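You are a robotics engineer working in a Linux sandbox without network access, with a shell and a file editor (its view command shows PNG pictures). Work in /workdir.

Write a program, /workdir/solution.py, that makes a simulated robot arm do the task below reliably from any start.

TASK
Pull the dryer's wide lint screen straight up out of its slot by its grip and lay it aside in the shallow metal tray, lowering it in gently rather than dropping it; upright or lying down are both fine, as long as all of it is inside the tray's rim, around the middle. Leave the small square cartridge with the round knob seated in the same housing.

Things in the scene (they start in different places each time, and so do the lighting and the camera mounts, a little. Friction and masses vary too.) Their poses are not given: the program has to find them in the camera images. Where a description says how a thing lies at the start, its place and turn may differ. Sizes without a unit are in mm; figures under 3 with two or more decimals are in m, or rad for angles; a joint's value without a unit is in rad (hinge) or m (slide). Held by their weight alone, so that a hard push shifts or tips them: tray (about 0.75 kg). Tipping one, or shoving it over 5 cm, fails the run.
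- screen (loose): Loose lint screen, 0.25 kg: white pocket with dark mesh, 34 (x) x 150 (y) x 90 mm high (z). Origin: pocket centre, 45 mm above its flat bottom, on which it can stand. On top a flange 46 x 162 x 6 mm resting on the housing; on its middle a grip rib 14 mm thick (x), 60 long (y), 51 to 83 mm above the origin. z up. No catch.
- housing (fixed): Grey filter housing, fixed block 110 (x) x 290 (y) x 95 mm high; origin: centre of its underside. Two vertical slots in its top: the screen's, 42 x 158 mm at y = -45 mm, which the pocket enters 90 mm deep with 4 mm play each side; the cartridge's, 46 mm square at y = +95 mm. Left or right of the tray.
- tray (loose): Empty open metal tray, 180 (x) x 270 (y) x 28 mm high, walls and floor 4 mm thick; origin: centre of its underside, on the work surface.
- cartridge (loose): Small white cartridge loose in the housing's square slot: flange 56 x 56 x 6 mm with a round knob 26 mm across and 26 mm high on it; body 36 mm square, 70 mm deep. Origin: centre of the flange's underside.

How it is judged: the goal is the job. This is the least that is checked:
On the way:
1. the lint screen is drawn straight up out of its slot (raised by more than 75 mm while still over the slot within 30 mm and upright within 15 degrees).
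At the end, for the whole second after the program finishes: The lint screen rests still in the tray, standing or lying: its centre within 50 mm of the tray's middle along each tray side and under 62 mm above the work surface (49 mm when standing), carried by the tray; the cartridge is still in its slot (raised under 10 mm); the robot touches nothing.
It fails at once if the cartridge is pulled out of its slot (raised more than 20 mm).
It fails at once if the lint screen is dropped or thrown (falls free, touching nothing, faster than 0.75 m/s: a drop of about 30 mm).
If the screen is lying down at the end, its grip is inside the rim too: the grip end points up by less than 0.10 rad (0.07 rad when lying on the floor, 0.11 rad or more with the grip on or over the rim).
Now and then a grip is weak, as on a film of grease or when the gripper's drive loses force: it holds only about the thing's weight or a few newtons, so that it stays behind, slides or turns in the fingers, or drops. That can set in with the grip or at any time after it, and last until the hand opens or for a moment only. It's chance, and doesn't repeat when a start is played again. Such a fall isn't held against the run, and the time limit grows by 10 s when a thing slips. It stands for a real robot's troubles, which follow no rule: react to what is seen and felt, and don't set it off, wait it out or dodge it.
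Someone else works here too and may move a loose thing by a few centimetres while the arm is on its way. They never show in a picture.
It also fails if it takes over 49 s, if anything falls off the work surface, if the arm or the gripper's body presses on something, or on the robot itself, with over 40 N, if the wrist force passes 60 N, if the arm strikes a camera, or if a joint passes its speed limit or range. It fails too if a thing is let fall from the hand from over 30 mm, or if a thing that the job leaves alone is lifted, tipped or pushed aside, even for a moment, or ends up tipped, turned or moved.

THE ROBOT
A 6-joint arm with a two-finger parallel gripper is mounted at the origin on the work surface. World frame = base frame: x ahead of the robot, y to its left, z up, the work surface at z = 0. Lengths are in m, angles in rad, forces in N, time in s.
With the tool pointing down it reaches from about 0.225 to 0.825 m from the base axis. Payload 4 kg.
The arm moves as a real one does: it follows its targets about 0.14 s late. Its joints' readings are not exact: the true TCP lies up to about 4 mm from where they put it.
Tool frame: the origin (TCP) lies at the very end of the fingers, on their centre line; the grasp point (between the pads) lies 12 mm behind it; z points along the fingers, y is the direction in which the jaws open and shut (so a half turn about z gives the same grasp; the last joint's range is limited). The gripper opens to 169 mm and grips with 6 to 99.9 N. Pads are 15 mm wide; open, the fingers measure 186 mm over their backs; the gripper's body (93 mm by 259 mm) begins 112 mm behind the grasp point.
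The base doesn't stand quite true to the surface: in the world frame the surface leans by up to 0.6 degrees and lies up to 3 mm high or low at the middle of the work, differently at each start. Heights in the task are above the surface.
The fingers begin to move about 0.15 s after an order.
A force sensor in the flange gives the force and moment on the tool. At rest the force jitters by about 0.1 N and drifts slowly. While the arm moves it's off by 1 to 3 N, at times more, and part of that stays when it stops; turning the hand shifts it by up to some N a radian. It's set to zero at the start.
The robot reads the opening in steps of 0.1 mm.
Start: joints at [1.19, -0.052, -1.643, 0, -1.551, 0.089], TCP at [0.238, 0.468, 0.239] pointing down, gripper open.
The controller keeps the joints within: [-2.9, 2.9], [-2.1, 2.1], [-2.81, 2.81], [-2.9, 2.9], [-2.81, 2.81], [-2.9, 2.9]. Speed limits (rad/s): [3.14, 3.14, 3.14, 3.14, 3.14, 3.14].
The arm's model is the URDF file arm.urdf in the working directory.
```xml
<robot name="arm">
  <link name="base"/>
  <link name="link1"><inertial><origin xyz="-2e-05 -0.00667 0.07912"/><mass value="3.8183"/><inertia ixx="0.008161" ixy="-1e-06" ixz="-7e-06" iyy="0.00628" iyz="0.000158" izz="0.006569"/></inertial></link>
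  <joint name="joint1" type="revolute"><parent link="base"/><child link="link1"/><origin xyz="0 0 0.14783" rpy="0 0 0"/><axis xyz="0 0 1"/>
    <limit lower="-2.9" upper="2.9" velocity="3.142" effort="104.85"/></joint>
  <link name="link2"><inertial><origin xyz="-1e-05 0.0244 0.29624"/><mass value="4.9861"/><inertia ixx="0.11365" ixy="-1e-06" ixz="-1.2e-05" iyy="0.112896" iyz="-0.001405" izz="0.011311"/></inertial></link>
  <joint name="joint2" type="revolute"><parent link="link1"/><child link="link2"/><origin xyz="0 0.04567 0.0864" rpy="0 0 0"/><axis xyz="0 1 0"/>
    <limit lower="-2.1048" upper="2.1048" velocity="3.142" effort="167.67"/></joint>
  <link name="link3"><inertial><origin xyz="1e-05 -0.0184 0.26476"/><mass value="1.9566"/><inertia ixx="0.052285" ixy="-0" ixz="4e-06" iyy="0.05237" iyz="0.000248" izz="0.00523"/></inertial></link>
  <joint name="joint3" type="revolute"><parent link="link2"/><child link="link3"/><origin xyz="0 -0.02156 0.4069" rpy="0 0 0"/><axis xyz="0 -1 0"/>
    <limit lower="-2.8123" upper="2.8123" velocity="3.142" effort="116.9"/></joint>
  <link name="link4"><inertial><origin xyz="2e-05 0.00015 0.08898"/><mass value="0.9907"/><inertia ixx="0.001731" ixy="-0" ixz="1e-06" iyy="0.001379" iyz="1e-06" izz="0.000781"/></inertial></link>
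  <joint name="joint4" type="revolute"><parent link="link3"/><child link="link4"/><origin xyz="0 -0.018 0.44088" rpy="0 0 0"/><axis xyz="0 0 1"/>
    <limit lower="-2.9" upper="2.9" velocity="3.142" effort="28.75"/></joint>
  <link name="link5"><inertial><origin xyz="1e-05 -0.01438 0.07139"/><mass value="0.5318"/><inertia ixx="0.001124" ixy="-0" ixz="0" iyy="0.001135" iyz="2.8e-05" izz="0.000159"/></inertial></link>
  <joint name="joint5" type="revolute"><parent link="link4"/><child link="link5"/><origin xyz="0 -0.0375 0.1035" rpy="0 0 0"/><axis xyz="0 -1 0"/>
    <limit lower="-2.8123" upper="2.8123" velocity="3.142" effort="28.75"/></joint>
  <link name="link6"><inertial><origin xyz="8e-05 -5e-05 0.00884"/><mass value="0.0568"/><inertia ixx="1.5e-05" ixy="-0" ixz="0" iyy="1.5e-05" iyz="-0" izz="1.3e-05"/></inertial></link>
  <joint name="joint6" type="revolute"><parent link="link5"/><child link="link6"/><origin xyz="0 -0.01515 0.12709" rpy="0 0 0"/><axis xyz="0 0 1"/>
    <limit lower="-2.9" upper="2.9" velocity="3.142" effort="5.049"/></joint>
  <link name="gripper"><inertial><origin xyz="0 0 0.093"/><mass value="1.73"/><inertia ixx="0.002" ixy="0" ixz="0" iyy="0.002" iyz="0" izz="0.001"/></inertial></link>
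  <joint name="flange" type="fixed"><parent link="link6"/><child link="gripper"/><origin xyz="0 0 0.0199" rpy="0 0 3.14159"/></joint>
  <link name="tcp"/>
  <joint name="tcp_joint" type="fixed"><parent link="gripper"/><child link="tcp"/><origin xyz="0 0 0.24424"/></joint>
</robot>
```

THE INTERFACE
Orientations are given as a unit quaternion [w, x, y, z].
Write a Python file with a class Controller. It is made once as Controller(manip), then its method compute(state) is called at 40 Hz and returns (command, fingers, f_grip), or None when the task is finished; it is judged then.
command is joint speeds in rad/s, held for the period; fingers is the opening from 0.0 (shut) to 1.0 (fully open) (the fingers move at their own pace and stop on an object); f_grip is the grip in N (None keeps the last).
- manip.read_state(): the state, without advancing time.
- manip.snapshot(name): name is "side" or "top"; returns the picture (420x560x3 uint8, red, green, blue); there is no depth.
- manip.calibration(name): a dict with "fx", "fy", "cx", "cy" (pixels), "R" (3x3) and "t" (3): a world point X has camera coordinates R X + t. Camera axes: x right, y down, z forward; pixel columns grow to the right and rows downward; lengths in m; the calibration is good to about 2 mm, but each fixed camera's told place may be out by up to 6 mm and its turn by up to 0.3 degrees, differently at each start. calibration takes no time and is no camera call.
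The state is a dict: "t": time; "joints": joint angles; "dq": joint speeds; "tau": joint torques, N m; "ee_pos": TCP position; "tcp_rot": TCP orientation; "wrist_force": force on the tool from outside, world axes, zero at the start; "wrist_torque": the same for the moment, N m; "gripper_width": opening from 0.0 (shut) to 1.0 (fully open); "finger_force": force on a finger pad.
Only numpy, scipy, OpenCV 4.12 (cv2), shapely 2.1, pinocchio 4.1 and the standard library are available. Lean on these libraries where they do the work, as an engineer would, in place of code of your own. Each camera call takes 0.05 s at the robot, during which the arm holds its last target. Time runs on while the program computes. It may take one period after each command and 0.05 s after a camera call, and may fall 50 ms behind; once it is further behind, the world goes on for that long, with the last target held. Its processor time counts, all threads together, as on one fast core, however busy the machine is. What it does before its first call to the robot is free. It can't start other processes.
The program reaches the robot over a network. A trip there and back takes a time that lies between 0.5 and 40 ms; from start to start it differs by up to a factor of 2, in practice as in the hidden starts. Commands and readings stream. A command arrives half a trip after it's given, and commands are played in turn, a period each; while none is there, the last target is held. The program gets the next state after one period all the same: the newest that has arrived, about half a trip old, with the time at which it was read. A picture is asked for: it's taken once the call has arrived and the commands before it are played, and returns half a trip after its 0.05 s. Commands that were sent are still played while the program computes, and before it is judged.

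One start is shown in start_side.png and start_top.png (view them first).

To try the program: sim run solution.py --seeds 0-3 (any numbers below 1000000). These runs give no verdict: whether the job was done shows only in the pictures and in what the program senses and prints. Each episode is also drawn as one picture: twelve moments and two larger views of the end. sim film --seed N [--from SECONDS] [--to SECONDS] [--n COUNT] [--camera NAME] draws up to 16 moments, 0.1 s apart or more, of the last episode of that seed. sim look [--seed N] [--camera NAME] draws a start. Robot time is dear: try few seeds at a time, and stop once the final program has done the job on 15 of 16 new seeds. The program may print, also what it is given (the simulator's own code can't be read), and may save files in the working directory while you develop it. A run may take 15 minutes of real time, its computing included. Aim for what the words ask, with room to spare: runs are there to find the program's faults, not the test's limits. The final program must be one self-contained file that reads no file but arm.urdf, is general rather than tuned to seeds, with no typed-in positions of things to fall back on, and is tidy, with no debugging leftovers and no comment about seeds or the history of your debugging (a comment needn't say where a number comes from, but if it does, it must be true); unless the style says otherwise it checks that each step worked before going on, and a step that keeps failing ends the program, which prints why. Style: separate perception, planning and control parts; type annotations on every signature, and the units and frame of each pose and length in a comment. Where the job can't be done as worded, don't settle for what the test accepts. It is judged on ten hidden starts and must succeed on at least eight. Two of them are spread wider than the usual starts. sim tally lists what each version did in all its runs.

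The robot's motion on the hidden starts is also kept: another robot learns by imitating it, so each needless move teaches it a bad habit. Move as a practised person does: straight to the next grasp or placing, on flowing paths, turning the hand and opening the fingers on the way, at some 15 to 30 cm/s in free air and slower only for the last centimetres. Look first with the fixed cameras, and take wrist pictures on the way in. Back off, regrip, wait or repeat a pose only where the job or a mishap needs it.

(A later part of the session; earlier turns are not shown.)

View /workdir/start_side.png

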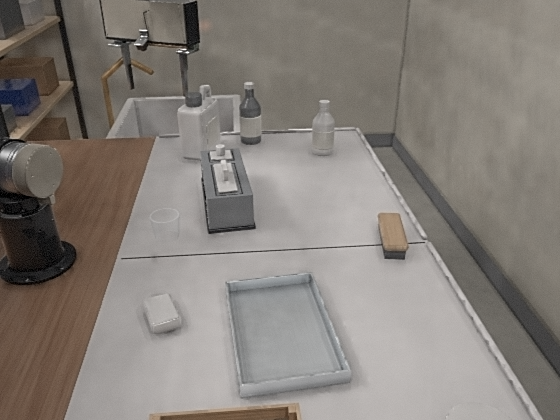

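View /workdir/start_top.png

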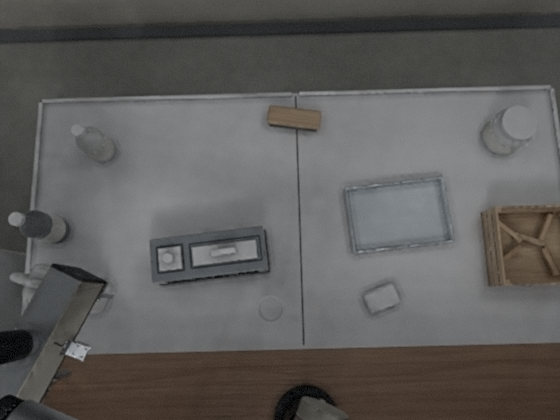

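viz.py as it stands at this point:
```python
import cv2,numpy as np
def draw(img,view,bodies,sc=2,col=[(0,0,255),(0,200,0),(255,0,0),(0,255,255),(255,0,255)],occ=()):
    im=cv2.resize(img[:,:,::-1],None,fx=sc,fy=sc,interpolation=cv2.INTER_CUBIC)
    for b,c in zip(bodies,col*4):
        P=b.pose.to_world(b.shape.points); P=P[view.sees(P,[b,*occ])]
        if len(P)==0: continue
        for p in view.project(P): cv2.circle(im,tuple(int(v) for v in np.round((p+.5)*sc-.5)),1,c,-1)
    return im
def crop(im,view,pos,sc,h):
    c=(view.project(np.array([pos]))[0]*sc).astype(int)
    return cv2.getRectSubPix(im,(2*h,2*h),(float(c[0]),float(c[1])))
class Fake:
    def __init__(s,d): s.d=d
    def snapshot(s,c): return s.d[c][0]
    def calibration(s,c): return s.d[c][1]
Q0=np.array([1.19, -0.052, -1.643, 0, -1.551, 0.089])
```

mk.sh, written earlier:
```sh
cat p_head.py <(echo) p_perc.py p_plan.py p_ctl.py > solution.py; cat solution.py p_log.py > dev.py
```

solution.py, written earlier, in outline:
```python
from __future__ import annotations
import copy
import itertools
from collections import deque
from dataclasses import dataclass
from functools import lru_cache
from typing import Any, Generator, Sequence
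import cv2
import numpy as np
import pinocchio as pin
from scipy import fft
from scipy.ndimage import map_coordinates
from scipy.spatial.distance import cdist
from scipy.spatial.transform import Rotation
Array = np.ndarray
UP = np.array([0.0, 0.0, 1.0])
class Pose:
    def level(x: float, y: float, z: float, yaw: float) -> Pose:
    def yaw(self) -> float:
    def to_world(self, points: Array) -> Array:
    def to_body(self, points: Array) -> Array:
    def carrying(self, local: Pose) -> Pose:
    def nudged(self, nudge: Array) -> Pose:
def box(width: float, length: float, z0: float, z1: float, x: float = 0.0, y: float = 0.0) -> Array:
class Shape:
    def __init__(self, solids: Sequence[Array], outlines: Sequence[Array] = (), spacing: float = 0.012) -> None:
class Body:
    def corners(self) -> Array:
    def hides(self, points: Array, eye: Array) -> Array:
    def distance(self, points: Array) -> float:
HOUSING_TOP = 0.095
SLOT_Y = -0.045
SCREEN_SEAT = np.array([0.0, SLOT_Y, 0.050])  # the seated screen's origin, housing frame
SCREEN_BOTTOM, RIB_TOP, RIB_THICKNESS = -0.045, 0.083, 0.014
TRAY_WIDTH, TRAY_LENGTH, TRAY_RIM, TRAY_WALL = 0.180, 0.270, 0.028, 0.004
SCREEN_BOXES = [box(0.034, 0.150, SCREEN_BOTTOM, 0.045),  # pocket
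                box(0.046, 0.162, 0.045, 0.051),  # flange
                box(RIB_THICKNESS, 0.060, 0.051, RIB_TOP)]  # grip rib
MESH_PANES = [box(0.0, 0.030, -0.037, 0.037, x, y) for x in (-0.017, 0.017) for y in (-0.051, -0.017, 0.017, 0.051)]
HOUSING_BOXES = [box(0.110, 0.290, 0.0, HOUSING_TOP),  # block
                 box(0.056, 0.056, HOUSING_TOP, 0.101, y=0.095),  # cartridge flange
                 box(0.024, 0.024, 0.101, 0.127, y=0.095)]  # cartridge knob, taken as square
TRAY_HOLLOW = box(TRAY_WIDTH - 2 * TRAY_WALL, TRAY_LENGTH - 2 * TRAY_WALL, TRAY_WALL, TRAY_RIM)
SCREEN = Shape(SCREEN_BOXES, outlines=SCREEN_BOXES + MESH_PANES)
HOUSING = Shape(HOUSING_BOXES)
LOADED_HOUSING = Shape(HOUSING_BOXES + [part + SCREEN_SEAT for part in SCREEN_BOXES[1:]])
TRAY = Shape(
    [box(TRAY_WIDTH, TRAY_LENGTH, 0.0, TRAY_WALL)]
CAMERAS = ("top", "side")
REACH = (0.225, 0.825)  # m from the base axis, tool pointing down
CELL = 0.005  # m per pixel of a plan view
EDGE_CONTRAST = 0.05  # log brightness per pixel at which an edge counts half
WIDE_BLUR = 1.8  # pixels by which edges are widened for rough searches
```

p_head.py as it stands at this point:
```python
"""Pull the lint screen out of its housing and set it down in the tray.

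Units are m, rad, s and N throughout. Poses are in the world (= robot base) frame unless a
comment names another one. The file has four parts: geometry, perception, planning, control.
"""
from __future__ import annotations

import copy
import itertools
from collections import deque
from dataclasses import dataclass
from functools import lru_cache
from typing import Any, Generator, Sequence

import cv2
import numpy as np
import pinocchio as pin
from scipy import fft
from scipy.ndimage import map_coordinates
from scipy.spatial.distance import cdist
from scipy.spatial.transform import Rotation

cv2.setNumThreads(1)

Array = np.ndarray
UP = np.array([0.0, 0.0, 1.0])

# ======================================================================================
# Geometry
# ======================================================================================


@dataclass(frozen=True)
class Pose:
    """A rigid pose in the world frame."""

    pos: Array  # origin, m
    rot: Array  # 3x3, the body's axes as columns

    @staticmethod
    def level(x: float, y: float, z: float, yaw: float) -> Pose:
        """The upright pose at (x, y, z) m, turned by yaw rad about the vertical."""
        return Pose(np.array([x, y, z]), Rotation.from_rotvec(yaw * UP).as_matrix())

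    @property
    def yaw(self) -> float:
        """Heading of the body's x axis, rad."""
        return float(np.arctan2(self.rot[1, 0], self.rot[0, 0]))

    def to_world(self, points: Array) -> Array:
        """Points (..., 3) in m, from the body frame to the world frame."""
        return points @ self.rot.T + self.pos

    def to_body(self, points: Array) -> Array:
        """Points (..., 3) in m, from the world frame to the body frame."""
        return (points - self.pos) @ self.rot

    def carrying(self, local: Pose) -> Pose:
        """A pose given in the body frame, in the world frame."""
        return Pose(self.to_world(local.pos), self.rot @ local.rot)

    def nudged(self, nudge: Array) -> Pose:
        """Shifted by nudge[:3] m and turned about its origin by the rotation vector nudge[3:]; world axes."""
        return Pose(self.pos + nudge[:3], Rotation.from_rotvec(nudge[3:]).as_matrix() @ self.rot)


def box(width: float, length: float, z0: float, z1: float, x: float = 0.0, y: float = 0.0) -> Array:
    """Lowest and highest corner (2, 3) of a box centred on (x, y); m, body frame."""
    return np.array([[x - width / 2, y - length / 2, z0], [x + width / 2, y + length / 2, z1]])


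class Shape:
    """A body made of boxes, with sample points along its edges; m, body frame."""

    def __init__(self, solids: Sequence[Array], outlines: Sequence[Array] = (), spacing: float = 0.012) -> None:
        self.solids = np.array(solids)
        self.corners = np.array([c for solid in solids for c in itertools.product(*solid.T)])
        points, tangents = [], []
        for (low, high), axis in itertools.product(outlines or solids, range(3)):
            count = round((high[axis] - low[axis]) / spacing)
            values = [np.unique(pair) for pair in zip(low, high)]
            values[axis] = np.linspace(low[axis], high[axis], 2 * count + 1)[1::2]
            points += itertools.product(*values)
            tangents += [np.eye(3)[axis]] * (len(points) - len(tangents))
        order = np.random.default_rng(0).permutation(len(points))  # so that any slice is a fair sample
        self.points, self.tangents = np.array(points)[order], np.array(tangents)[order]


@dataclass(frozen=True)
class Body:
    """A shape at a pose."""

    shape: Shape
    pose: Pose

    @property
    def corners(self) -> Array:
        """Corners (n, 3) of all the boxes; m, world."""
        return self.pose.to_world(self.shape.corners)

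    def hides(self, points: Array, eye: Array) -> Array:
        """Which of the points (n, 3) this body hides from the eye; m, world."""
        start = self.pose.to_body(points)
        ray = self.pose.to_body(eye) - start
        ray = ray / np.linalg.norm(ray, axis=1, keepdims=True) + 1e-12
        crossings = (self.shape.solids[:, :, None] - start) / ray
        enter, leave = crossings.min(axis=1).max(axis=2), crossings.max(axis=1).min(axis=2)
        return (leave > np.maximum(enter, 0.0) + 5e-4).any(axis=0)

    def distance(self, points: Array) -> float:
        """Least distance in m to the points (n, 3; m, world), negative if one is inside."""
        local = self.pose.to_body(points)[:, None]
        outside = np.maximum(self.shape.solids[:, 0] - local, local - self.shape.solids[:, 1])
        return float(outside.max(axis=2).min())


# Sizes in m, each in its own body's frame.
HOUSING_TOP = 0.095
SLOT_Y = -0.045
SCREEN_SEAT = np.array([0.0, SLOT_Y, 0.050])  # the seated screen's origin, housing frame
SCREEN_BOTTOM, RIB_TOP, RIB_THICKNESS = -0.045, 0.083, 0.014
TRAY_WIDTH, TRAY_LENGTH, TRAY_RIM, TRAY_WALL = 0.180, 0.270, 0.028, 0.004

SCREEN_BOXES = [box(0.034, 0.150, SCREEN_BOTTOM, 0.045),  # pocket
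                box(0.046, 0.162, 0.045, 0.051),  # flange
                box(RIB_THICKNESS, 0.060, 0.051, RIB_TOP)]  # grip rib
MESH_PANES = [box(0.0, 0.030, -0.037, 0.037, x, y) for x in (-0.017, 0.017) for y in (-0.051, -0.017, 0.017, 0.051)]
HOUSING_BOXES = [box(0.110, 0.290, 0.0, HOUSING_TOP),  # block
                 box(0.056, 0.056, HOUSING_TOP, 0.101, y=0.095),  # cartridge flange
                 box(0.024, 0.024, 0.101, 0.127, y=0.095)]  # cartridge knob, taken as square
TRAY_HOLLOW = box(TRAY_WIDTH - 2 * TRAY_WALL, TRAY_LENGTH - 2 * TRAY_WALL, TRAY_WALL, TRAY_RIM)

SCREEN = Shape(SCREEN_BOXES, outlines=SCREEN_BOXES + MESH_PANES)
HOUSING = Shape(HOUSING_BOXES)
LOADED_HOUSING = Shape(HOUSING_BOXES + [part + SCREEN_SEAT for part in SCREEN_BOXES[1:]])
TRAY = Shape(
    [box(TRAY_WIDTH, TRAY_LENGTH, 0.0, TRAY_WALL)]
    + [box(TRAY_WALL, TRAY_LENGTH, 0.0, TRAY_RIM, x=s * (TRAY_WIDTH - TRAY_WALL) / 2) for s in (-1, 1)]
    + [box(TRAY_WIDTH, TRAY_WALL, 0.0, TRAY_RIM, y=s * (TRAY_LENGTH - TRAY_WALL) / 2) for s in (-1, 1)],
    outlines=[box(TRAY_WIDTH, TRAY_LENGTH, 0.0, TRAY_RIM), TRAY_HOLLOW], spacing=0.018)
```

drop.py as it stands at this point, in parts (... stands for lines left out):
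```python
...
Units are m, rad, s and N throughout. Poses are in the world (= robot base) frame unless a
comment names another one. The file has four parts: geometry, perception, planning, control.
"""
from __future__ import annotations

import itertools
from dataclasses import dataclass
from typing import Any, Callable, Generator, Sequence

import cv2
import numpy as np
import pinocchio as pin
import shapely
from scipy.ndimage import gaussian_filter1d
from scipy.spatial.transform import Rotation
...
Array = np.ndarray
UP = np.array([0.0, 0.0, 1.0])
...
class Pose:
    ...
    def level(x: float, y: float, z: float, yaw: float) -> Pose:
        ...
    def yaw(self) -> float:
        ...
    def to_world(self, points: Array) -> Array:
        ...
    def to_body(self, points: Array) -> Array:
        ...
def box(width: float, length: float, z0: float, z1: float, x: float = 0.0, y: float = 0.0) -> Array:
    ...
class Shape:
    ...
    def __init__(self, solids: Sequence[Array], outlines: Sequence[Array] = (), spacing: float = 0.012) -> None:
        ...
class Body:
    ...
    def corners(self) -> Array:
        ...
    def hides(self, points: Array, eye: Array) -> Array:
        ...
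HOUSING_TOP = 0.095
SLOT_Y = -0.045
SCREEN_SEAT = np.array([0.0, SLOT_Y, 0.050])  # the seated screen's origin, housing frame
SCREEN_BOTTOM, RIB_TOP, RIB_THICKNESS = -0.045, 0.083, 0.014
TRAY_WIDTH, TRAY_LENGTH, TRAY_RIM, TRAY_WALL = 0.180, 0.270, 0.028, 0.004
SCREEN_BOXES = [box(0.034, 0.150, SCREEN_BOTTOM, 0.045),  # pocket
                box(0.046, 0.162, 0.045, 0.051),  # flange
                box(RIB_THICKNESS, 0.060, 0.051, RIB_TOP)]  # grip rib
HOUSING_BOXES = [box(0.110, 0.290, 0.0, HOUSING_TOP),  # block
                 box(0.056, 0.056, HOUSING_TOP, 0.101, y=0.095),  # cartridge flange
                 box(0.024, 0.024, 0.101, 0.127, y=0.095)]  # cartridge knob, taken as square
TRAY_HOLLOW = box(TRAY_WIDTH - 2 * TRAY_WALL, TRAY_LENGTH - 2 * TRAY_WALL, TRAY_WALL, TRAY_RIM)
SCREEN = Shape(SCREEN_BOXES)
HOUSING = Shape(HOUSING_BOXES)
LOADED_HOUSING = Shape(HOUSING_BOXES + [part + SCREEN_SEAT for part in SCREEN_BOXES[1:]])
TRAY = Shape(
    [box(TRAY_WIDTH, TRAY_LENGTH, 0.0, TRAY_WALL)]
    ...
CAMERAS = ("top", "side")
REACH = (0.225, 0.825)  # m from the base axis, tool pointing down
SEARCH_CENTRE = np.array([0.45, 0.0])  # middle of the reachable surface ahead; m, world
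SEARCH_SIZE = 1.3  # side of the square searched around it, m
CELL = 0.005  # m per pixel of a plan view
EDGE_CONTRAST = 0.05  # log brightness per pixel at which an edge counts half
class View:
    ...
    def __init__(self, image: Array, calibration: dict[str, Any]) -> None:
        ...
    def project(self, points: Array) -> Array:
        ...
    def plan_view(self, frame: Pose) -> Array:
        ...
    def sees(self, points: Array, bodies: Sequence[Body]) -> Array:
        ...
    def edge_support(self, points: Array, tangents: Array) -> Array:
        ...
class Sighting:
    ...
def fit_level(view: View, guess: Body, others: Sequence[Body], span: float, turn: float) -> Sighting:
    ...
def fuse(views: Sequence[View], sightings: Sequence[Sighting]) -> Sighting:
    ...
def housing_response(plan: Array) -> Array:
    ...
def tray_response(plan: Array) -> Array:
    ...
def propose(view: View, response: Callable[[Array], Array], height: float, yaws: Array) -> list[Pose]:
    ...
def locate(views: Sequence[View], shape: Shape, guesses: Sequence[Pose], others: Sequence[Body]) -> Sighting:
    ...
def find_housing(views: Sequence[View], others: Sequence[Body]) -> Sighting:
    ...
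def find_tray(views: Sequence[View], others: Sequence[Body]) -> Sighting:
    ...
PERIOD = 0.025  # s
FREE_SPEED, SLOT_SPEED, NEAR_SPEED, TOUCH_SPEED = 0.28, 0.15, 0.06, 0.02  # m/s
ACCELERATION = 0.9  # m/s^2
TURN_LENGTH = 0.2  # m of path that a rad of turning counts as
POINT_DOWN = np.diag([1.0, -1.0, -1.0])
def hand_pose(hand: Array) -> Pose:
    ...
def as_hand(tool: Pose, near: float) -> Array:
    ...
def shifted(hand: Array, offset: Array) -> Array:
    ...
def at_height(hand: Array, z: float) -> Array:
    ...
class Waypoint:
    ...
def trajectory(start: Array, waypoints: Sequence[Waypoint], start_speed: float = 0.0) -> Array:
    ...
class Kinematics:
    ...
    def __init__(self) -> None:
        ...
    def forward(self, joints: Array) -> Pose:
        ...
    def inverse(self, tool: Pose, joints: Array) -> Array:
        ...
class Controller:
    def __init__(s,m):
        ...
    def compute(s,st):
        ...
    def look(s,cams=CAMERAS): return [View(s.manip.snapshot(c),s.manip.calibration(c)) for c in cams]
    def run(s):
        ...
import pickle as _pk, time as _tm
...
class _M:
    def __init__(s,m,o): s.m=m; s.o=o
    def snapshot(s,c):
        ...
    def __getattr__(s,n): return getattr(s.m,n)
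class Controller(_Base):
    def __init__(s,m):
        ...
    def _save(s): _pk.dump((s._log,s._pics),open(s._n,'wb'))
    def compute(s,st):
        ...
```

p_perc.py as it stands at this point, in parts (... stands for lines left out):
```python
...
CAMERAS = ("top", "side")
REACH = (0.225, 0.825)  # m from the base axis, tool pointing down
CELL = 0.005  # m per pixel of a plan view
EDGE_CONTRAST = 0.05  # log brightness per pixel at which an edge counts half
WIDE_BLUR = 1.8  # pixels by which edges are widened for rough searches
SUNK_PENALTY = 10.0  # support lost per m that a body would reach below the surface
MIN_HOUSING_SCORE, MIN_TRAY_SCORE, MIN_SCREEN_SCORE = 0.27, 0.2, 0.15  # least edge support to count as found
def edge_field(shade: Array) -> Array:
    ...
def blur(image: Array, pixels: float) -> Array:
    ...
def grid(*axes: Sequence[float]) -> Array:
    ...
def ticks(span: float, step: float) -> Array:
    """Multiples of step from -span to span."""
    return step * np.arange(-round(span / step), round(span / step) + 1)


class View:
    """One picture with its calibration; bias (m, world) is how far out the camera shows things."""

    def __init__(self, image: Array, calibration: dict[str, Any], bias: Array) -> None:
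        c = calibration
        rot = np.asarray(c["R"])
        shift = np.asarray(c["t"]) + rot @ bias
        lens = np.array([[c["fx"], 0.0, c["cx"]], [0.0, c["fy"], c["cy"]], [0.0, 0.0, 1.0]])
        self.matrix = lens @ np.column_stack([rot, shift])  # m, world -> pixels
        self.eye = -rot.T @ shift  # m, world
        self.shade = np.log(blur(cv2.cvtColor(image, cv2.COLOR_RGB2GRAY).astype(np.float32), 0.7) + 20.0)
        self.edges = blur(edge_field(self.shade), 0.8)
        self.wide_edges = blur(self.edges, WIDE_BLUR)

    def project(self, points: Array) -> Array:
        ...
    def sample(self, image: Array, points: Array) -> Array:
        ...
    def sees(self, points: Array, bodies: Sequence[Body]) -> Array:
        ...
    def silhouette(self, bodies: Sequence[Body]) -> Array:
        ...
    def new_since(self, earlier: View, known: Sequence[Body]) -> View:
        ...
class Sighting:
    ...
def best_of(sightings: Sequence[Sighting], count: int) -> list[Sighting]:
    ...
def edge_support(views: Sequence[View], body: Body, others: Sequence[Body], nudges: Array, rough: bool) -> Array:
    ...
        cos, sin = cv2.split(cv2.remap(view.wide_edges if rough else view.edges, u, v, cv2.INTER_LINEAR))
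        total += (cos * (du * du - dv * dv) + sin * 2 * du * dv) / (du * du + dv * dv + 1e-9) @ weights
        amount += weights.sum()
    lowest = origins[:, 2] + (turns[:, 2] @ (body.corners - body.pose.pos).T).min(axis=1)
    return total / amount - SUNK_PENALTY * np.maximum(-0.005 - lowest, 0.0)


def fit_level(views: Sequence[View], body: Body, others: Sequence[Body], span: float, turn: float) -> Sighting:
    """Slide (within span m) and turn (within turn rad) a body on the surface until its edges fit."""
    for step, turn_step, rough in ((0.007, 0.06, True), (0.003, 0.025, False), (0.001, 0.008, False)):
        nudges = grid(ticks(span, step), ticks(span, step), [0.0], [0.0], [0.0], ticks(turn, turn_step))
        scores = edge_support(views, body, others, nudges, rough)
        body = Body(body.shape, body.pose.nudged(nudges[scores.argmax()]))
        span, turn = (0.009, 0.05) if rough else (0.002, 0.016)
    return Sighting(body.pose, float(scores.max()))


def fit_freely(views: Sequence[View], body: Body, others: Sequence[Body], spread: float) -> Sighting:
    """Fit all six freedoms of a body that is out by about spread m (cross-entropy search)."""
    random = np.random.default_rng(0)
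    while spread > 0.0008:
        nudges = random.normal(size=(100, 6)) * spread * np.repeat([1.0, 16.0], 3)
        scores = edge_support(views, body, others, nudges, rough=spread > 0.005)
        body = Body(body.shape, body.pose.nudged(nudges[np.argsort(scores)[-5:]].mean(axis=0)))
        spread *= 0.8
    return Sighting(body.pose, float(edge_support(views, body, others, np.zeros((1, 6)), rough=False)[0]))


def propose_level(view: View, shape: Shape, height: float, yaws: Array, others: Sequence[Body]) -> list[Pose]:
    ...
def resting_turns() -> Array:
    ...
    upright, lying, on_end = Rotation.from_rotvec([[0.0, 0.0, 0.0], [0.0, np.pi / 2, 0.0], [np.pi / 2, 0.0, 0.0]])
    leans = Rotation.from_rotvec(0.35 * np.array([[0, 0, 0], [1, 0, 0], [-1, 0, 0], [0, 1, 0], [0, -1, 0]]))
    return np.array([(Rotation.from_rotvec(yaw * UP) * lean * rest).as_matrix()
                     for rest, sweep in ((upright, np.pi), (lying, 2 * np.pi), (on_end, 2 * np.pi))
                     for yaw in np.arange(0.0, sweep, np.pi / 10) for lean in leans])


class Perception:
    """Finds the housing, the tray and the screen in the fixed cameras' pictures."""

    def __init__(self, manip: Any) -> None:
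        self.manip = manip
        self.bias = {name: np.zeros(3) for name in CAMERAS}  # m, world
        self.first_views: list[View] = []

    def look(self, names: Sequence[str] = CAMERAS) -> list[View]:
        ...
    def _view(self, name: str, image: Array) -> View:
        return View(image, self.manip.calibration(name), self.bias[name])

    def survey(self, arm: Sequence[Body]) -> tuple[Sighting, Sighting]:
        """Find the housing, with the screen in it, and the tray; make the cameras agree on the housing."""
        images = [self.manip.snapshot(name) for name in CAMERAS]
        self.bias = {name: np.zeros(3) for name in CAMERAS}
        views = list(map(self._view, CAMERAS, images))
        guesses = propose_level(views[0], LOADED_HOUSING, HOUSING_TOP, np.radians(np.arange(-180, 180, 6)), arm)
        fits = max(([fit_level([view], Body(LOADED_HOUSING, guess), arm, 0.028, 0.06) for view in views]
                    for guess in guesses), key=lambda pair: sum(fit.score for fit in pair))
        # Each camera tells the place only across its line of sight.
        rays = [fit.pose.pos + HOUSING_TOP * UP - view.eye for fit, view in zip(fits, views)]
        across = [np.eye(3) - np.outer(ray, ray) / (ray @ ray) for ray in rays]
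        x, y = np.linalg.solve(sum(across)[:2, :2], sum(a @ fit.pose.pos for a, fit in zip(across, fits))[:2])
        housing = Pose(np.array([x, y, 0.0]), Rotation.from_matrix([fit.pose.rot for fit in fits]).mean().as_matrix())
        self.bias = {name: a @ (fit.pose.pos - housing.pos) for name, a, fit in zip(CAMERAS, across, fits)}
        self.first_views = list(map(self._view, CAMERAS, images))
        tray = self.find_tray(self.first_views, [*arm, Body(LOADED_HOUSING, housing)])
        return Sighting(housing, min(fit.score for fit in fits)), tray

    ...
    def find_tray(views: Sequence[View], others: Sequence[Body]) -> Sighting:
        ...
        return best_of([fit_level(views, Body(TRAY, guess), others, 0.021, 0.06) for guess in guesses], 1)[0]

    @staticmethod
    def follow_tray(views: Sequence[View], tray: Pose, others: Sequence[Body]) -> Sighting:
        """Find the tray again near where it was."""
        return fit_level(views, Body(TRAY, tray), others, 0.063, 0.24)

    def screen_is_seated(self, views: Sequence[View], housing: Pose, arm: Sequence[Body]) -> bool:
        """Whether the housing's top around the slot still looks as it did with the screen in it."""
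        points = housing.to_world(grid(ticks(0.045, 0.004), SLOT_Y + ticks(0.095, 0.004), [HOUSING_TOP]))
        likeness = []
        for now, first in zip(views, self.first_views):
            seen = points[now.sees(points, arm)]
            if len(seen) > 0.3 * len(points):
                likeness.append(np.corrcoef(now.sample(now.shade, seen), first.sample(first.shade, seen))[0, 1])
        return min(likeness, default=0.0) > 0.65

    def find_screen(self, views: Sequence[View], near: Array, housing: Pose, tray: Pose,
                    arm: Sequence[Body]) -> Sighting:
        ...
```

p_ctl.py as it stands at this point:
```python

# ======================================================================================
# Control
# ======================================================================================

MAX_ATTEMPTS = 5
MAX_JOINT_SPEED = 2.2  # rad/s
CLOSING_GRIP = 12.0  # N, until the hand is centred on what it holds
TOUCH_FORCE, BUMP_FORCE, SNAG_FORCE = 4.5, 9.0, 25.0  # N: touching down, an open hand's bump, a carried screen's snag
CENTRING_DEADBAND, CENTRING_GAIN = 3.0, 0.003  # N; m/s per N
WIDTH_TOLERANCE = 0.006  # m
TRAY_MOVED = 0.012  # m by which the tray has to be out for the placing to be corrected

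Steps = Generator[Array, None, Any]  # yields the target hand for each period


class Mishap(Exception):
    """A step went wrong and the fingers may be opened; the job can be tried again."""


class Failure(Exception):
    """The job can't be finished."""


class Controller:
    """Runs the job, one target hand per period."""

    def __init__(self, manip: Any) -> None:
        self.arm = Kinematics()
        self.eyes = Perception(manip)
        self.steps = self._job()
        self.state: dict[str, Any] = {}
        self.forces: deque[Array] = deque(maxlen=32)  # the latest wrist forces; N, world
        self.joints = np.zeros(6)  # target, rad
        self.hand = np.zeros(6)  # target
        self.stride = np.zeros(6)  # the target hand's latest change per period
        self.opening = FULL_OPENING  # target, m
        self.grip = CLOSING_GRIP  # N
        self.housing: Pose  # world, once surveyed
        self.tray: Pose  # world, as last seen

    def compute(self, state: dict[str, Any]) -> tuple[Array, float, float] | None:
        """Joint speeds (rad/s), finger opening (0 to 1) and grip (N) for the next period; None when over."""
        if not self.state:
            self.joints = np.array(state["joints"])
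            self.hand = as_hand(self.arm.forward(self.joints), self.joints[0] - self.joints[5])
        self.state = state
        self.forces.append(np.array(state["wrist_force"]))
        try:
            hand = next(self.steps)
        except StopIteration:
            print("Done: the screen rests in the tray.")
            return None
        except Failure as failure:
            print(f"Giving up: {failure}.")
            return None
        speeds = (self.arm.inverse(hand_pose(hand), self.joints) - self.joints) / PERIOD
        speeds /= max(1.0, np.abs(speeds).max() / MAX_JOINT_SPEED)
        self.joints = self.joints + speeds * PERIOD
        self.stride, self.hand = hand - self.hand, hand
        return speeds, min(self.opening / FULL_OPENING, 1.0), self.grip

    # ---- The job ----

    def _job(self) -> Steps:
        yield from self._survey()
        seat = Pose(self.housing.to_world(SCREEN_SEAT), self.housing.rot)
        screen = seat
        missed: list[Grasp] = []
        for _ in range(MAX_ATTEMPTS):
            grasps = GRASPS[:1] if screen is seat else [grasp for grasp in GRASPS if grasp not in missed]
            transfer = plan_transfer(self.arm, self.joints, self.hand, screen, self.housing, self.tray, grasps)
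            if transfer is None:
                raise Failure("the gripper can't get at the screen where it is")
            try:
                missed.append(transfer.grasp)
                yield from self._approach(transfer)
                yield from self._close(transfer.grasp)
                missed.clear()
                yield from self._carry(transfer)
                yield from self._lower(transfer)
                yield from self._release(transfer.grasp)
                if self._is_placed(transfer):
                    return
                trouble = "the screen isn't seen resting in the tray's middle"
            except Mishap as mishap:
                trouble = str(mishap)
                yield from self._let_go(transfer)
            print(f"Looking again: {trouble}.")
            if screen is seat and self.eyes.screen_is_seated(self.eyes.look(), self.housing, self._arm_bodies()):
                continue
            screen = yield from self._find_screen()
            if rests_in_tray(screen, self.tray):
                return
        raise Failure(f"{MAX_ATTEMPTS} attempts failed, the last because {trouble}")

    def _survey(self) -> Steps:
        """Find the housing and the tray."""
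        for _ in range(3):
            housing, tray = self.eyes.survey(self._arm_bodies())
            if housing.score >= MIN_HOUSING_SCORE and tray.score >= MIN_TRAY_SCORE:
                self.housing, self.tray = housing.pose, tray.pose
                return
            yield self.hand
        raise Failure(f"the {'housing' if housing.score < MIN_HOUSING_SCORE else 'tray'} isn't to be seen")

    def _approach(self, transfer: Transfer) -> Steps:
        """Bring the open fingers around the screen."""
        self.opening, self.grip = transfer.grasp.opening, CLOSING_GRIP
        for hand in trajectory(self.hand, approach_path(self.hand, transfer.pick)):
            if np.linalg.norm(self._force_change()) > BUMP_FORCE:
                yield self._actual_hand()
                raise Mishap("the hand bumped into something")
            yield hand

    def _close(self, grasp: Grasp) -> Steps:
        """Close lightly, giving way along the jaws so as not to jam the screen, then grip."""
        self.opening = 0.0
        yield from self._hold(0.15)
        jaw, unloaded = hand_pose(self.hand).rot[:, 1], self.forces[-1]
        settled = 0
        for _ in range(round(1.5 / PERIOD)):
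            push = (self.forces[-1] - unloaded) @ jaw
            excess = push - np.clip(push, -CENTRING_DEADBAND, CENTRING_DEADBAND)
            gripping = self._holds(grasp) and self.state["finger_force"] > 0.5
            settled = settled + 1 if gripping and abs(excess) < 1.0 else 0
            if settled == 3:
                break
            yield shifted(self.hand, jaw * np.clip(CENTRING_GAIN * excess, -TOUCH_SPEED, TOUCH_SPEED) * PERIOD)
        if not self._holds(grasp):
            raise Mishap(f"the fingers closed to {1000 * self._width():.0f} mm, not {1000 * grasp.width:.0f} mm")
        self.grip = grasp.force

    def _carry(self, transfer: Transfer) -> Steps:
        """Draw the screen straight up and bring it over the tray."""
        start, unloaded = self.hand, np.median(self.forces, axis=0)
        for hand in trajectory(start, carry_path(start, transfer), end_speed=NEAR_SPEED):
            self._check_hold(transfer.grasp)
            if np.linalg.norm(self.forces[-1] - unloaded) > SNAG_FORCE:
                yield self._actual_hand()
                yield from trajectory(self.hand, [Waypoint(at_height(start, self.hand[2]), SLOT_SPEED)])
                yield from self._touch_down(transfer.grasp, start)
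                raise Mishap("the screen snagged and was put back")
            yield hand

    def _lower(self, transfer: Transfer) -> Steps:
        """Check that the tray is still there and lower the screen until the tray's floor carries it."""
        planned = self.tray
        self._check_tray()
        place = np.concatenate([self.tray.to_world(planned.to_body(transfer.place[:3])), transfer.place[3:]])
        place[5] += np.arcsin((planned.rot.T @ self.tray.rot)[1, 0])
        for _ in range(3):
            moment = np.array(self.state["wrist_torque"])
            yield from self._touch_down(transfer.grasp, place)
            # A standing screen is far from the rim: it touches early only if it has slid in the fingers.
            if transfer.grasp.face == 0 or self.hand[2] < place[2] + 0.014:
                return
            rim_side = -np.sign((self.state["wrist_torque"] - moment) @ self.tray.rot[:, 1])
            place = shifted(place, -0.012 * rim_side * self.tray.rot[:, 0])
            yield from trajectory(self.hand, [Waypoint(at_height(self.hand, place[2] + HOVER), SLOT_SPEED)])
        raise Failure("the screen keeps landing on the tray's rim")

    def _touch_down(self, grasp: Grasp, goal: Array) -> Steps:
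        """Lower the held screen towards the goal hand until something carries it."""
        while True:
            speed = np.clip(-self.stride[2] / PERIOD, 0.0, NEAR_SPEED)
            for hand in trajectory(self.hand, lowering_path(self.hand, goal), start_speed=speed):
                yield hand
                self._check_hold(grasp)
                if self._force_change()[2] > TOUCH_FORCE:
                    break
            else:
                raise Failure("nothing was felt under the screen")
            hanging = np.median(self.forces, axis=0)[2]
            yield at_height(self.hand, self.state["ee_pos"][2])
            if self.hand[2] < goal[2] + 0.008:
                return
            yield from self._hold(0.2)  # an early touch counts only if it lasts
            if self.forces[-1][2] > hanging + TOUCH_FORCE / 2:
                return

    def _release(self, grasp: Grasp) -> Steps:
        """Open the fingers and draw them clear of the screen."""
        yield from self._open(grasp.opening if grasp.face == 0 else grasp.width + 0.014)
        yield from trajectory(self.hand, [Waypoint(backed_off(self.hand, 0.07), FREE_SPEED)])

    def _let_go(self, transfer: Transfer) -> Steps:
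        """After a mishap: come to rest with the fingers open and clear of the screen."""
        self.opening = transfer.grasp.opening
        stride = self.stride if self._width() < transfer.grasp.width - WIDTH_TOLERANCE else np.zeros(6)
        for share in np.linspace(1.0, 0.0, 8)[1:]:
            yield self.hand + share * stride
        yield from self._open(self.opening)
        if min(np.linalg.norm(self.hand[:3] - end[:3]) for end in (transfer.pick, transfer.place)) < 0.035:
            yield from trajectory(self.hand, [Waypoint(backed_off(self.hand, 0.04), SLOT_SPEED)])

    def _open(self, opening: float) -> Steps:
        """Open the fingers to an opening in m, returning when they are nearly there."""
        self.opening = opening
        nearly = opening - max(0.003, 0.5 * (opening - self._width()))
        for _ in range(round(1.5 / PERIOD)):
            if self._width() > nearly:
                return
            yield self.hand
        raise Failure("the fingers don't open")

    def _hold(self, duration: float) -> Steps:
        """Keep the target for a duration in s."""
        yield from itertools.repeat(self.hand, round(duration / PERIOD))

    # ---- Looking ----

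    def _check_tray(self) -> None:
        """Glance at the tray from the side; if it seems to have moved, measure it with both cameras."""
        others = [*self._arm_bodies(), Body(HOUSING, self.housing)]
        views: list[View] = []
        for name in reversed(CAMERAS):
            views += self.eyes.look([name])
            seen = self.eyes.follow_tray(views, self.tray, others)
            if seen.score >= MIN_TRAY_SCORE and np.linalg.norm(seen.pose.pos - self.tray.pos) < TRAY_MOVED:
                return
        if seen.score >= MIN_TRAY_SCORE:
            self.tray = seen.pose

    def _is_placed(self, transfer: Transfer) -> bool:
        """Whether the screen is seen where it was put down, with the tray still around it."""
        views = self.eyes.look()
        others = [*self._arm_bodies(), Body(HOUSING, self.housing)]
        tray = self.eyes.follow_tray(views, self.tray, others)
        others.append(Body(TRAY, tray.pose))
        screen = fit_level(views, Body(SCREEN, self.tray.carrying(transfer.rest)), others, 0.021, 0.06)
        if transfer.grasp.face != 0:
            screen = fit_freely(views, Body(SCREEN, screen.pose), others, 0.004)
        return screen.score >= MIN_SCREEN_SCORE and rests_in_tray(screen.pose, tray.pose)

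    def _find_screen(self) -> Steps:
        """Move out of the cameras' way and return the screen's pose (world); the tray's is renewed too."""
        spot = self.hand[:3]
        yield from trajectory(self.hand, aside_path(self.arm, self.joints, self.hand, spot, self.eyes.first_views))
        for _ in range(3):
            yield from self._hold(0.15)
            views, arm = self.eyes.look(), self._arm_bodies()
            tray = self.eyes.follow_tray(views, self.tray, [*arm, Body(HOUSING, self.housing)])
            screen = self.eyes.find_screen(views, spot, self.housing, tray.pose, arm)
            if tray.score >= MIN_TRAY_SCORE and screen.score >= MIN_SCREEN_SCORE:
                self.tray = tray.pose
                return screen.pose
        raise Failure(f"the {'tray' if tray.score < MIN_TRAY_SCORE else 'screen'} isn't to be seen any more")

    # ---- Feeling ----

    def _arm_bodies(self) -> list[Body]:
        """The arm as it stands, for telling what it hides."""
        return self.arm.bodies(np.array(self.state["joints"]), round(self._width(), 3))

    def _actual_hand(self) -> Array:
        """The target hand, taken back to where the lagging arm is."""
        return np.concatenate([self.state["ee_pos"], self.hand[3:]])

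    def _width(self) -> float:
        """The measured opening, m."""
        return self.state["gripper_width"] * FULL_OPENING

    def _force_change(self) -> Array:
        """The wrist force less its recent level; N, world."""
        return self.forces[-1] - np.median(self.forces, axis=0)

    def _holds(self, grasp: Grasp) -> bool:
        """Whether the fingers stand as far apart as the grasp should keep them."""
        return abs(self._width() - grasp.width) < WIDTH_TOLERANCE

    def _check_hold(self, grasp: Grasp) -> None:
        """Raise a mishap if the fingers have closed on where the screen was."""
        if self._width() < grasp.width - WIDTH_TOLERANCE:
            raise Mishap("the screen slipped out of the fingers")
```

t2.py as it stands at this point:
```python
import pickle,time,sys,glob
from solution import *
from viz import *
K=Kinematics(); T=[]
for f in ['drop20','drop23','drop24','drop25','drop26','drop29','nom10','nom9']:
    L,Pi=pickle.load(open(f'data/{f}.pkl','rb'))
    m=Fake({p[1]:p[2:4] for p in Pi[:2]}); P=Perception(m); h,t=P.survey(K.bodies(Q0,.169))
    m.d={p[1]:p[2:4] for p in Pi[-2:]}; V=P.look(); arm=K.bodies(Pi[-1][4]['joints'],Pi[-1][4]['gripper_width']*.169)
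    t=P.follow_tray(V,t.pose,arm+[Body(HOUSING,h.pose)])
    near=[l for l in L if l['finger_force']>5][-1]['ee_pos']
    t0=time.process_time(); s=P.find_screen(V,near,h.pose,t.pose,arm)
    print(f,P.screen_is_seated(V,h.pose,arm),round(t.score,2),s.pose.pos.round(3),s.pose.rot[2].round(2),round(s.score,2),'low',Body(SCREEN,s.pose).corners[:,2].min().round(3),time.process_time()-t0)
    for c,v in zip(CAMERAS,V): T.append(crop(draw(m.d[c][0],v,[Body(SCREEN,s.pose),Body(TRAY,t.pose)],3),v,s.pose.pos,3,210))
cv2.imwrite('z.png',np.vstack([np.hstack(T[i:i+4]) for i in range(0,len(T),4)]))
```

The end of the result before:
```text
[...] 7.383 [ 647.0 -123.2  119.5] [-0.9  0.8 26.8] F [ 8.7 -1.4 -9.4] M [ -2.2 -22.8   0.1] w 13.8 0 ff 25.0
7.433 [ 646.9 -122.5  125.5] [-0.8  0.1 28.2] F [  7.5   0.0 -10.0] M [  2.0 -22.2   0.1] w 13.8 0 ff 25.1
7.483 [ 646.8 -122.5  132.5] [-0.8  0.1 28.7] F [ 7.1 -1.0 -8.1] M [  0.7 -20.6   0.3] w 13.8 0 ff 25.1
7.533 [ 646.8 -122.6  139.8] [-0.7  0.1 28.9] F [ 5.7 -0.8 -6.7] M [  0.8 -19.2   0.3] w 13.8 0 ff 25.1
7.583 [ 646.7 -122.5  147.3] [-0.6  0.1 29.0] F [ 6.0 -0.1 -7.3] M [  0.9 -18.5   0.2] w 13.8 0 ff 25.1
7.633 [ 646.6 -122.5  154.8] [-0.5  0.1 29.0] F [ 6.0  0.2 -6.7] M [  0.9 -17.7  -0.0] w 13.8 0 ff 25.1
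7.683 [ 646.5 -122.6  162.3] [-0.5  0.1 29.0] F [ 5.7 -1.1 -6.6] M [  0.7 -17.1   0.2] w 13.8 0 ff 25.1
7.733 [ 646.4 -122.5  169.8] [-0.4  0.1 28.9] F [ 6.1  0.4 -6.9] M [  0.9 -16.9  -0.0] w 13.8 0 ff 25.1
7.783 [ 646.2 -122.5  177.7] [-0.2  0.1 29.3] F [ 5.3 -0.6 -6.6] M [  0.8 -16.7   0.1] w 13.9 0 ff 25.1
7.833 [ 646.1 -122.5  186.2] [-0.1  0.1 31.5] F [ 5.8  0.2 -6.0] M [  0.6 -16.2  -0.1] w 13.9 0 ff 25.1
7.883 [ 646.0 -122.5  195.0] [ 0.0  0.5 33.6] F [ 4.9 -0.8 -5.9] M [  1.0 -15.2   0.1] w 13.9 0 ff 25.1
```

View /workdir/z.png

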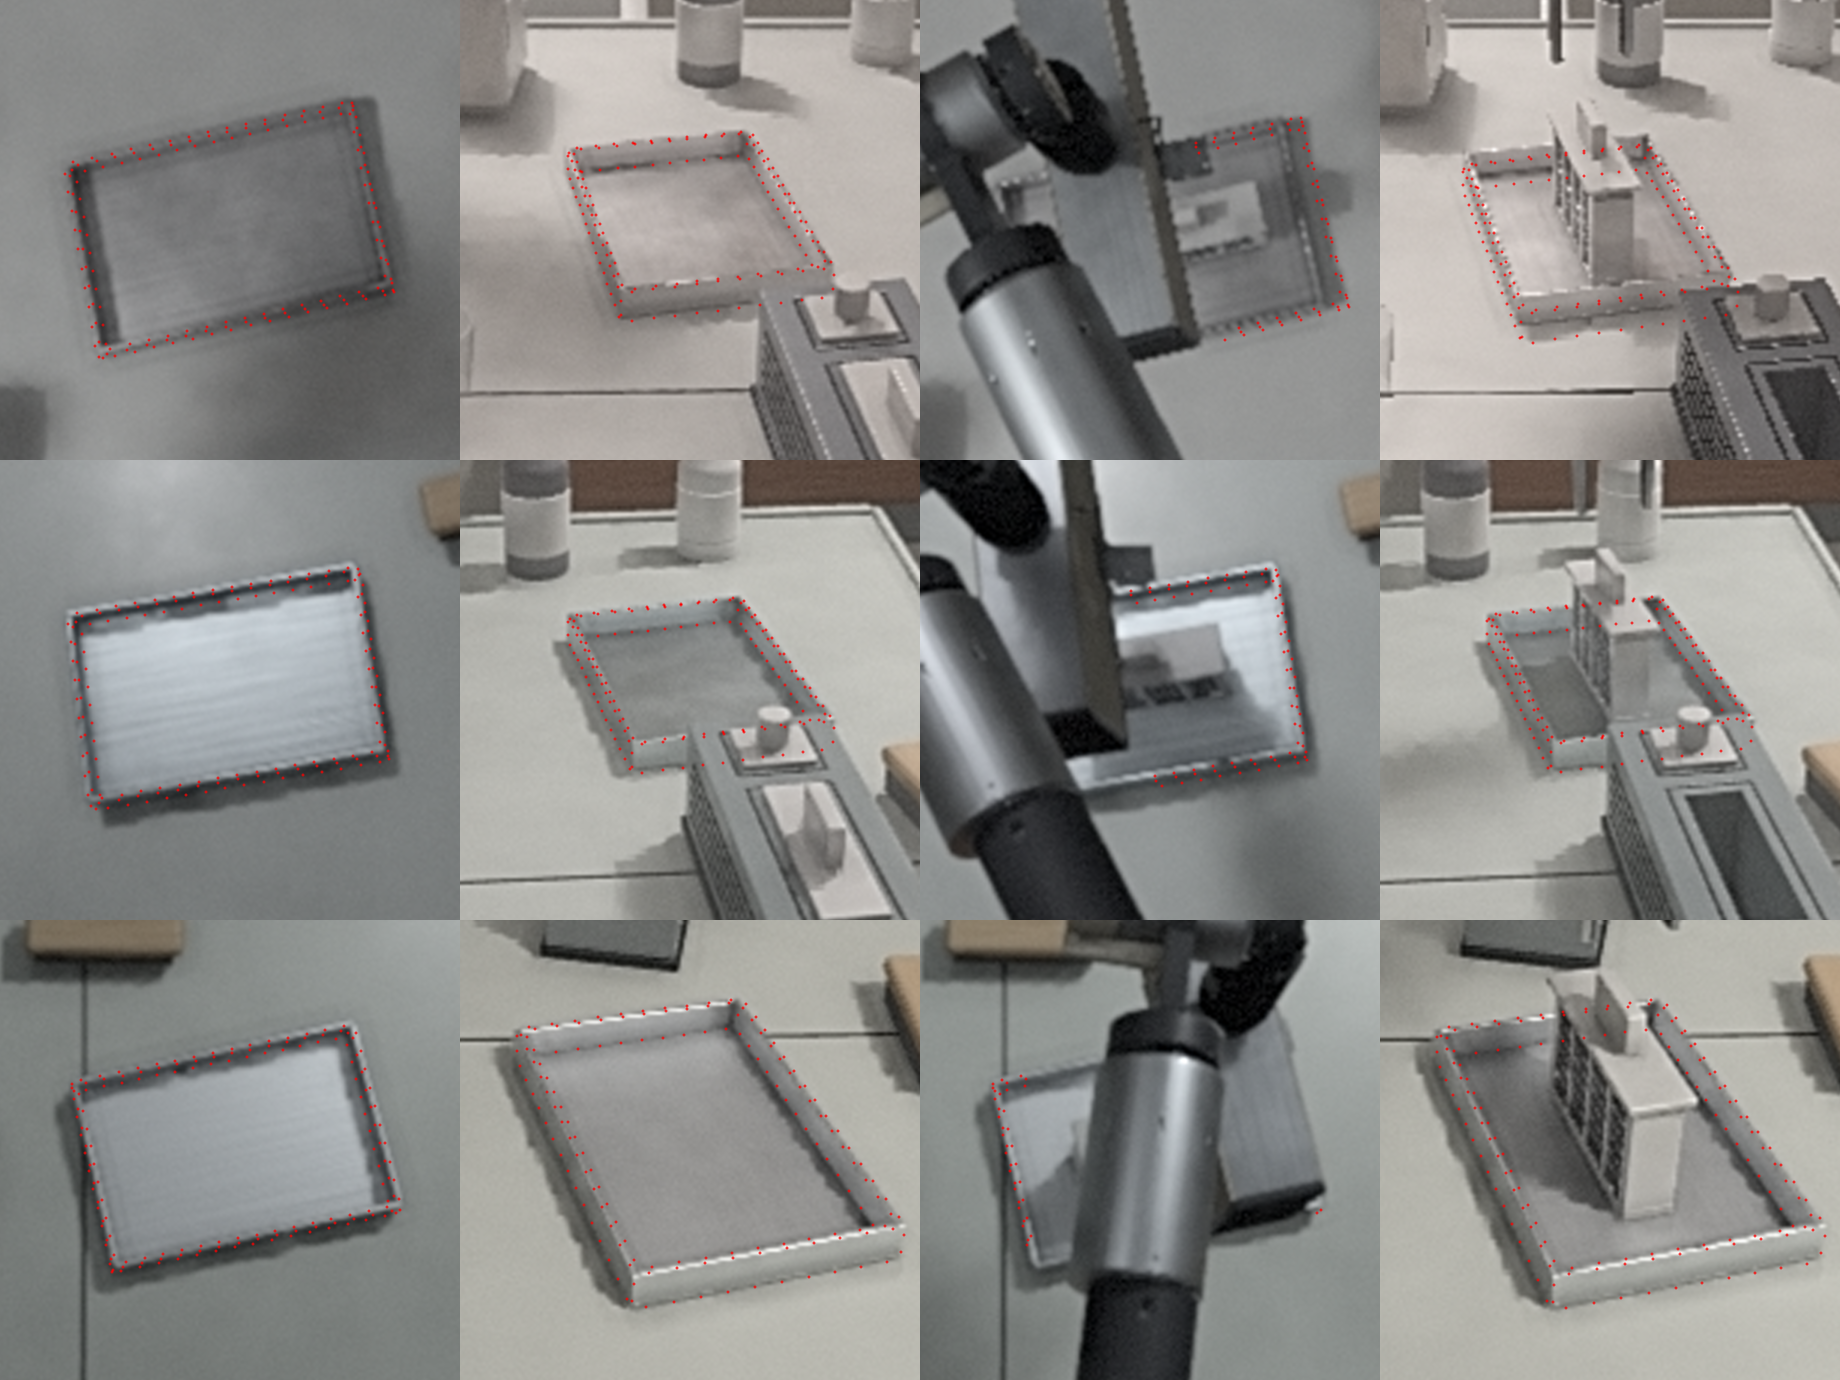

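```bash
cd /workdir; python - <<'E'
s=open('p_head.py').read()
s=s.replace("Any, Generator","Any, Callable, Generator")
open('p_head.py','w').write(s)
s=open('p_perc.py').read()
a=s.index("def fit_level"); b=s.index("def fit_freely")
s=s[:a]+'''def search_level(judge: Callable[[Pose, Array, bool], Array], pose: Pose, span: float, turn: float) -> Sighting:
    """Slide (within span m) and turn (within turn rad) a pose to where judge(pose, nudges, rough) is highest."""
    for step, turn_step, rough in ((0.007, 0.06, True), (0.003, 0.025, False), (0.001, 0.008, False)):
        nudges = grid(ticks(span, step), ticks(span, step), [0.0], [0.0], [0.0], ticks(turn, turn_step))
        scores = judge(pose, nudges, rough)
        pose = pose.nudged(nudges[scores.argmax()])
        span, turn = (0.009, 0.05) if rough else (0.002, 0.016)
    return Sighting(pose, float(scores.max()))


def fit_level(views: Sequence[View], body: Body, others: Sequence[Body], span: float, turn: float) -> Sighting:
    """Slide (within span m) and turn (within turn rad) a body on the surface until its edges fit."""
    def judge(pose: Pose, nudges: Array, rough: bool) -> Array:
        return edge_support(views, Body(body.shape, pose), others, nudges, rough)

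    return search_level(judge, body.pose, span, turn)


'''+s[b:]
a=s.index("    @staticmethod\n    def follow_tray"); b=s.index("    def screen_is_seated")
s=s[:a]+'''    def follow_tray(self, views: Sequence[View], tray: Pose, others: Sequence[Body]) -> Sighting:
        """Find the tray near where it was, by the look its rim and the rim's shadow had in the first pictures."""
        patterns = []
        for view in views:
            first = self.first_views[CAMERAS.index(view.name)]
            band = RIM_BAND[view.sees(tray.to_world(RIM_BAND), others)]
            if len(band):
                pixels = first.project(self.first_tray.to_world(band))[None]
                edges = cv2.remap(first.edges, pixels, None, cv2.INTER_LINEAR)[0]
                strongest = np.argsort(-np.linalg.norm(edges, axis=1))[:len(band) // 3 + 1]
                patterns.append((view, band[strongest].astype(np.float32), edges[strongest]))

        def judge(pose: Pose, nudges: Array, rough: bool) -> Array:
            turns = np.float32(pose.rot.T @ Rotation.from_rotvec(-nudges[:, 3:]).as_matrix())
            stride = 3 if rough else 1
            total, perfect = np.zeros(len(nudges)), 1e-6
            for view, points, pattern in patterns:
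                spots = view.project(points[::stride] @ turns + np.float32(pose.pos + nudges[:, None, :3]))
                found = cv2.remap(view.wide_edges if rough else view.edges, spots, None, cv2.INTER_LINEAR)
                total += found.reshape(len(nudges), -1) @ pattern[::stride].ravel()
                perfect += (pattern[::stride] ** 2).sum()
            return total / perfect

        return search_level(judge, tray, 0.063, 0.18)

'''+s[b:]
s=s.replace("def __init__(self, image: Array, calibration: dict[str, Any], bias: Array) -> None:\n","def __init__(self, name: str, image: Array, calibration: dict[str, Any], bias: Array) -> None:\n        self.name = name\n").replace("View(image,","View(name, image,")
s=s.replace("        self.first_views: list[View] = []\n","        self.first_views: list[View] = []\n        self.first_tray: Pose  # world, where the first views show it\n")
s=s.replace("        return Sighting(housing, min","        self.first_tray = tray.pose\n        return Sighting(housing, min")
s=s.replace('''class Perception:''','''def rim_band() -> Array:
    """Points (n, 3) scattered within 22 mm of the tray's walls, at half their height; m, tray frame."""
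    half = np.array([TRAY_WIDTH, TRAY_LENGTH]) / 2
    points = np.random.default_rng(0).uniform(-half - 0.022, half + 0.022, (1600, 2))
    return np.insert(points[(np.abs(points) > half - 0.022).any(axis=1)], 2, TRAY_RIM / 2, axis=1)


RIM_BAND = rim_band()


class Perception:''')
open('p_perc.py','w').write(s)

s=open('p_ctl.py').read()
s=s.replace('''        jaw, unloaded = hand_pose(self.hand).rot[:, 1], self.forces[-1]
''','''        self.unloaded = self.forces[-1]
''').replace('''            push = (self.forces[-1] - unloaded) @ jaw
            excess = push - np.clip(push, -CENTRING_DEADBAND, CENTRING_DEADBAND)
''','''            give = self._give_way()
''').replace("abs(excess) < 1.0","np.linalg.norm(give) < 0.5 * TOUCH_SPEED * PERIOD").replace("shifted(self.hand, jaw * np.clip(CENTRING_GAIN * excess, -TOUCH_SPEED, TOUCH_SPEED) * PERIOD)","shifted(self.hand, give)")
s=s.replace('''        """Draw the screen straight up and bring it over the tray."""
        start, unloaded = self.hand, np.median(self.forces, axis=0)
''','''        """Draw the screen straight up, giving way to the slot's walls, and bring it over the tray."""
        start, give = self.hand, np.zeros(3)
''').replace("self.forces[-1] - unloaded) > SNAG","self.forces[-1] - self.unloaded) > SNAG").replace('''was put back")
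            yield hand
''','''was put back")
            rising = np.linalg.norm(hand[:2] - start[:2]) < 0.001
            give = give + self._give_way() if rising else 0.9 * give
            yield shifted(hand, give)
''')
s=s.replace('''    def _holds(self''','''    def _give_way(self) -> Array:
        """One period's step (m, world) that eases a push along the jaws."""
        jaw = hand_pose(self.hand).rot[:, 1]
        push = (self.forces[-1] - self.unloaded) @ jaw
        excess = push - np.clip(push, -CENTRING_DEADBAND, CENTRING_DEADBAND)
        return jaw * np.clip(CENTRING_GAIN * excess, -TOUCH_SPEED, TOUCH_SPEED) * PERIOD

    def _holds(self''').replace("= 3.0, 0.003","= 2.0, 0.003")
s=s.replace("        self.joints = np.zeros(6)","        self.unloaded = np.zeros(3)  # the wrist force just before the grip; N, world\n        self.joints = np.zeros(6)")
s=s.replace("        self._check_tray()\n","        self._check_tray(self.tray.carrying(transfer.rest).nudged(np.append(HOVER * UP, np.zeros(3))))\n").replace("def _check_tray(self)","def _check_tray(self, screen: Pose)").replace('''Body(HOUSING, self.housing)]
        views: list''','''Body(HOUSING, self.housing), Body(SCREEN, screen)]
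        views: list''')
s=s.replace('''        tray = self.eyes.follow_tray(views, self.tray, others)
        others.append(Body(TRAY, tray.pose))
        screen = fit_level(views, Body(SCREEN, self.tray.carrying(transfer.rest)), others''','''        expected = Body(SCREEN, self.tray.carrying(transfer.rest))
        tray = self.eyes.follow_tray(views, self.tray, [*others, expected])
        others.append(Body(TRAY, tray.pose))
        screen = fit_level(views, expected, others''')
open('p_ctl.py','w').write(s)
E
cat >> p_log.py <<'E'
_ft=Perception.follow_tray
def _f2(s,v,t,o):
    r=_ft(s,v,t,o); print(f"  . tray {len(v)}v d={((r.pose.pos-t.pos)*1e3)[:2].round()} {r.pose.yaw-t.yaw:.2f} sc={r.score:.2f}"); return r
Perception.follow_tray=_f2
E
bash mk.sh; export OPENBLAS_NUM_THREADS=1; python - <<'E'
import pickle,time
from solution import *
from viz import *
K=Kinematics(); T=[]
for f in ['run9','nom9','nom10','run21','run22','run27','run28','drop24','drop25','drop20']:
    L,Pi=pickle.load(open(f'data/{f}.pkl','rb'))
    m=Fake({p[1]:p[2:4] for p in Pi[:2]}); P=Perception(m); h,t=P.survey(K.bodies(Q0,.169))
    o=[]
    for p in Pi[2:][-4:]:
        m.d={p[1]:p[2:4]}; t0=time.process_time(); V=P.look([p[1]]); arm=K.bodies(p[4]['joints'],.05)
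        r=P.follow_tray(V,t.pose,arm+[Body(HOUSING,h.pose)]); o.append(f"{p[1]} {((r.pose.pos-t.pose.pos)*1e3)[:2].round()} {r.pose.yaw-t.pose.yaw:.2f} {r.score:.2f}")
    print(f,o,round(time.process_time()-t0,3))
E
```

```text
run9 ['side [-18. -19.] 0.02 0.73', 'top [-17. -13.] -0.02 0.76', 'top [-18. -12.] 0.00 0.80', 'side [-19. -16.] 0.02 0.65'] 0.012
nom9 ['top [-16. -14.] -0.02 0.83', 'side [-20.  -8.] 0.02 0.88', 'top [-18. -13.] 0.01 0.79', 'side [-20.  -7.] 0.01 0.88'] 0.012
nom10 ['top [1. 0.] 0.00 1.02', 'side [0. 0.] 0.00 0.77', 'top [ 0. -1.] -0.01 1.04', 'side [0. 0.] 0.00 0.85'] 0.011
run21 ['side [0. 0.] 0.00 0.68', 'top [1. 0.] 0.01 0.99', 'side [0. 0.] 0.00 0.76'] 0.011
run22 ['side [-1.  0.] 0.01 0.89', 'side [-1. -1.] 0.00 0.74', 'top [0. 0.] 0.00 0.92', 'side [-1.  0.] 0.00 0.77'] 0.011
run27 ['side [-27.  16.] 0.00 0.75', 'top [-24.  15.] -0.03 0.67', 'top [-25.  18.] -0.02 0.81', 'side [-27.  14.] 0.00 0.83'] 0.012
run28 ['side [-1. -1.] 0.00 0.74', 'top [0. 0.] 0.00 0.93', 'top [0. 0.] 0.00 0.95', 'side [-1.  0.] 0.00 0.88'] 0.012
drop24 ['top [ 0. -1.] 0.00 1.00', 'side [0. 0.] 0.00 0.98', 'top [ 1. -1.] 0.00 0.91', 'side [ 0. -2.] 0.01 0.83'] 0.011
drop25 ['top [0. 0.] 0.00 1.00', 'side [0. 0.] 0.00 0.99', 'top [-1. -2.] -0.01 0.87', 'side [-1. -1.] 0.00 0.85'] 0.012
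drop20 ['top [1. 0.] 0.00 0.89', 'side [ 39. -10.] -0.20 0.96', 'top [1. 1.] 0.00 0.94', 'side [0. 0.] 0.00 0.71'] 0.013
```

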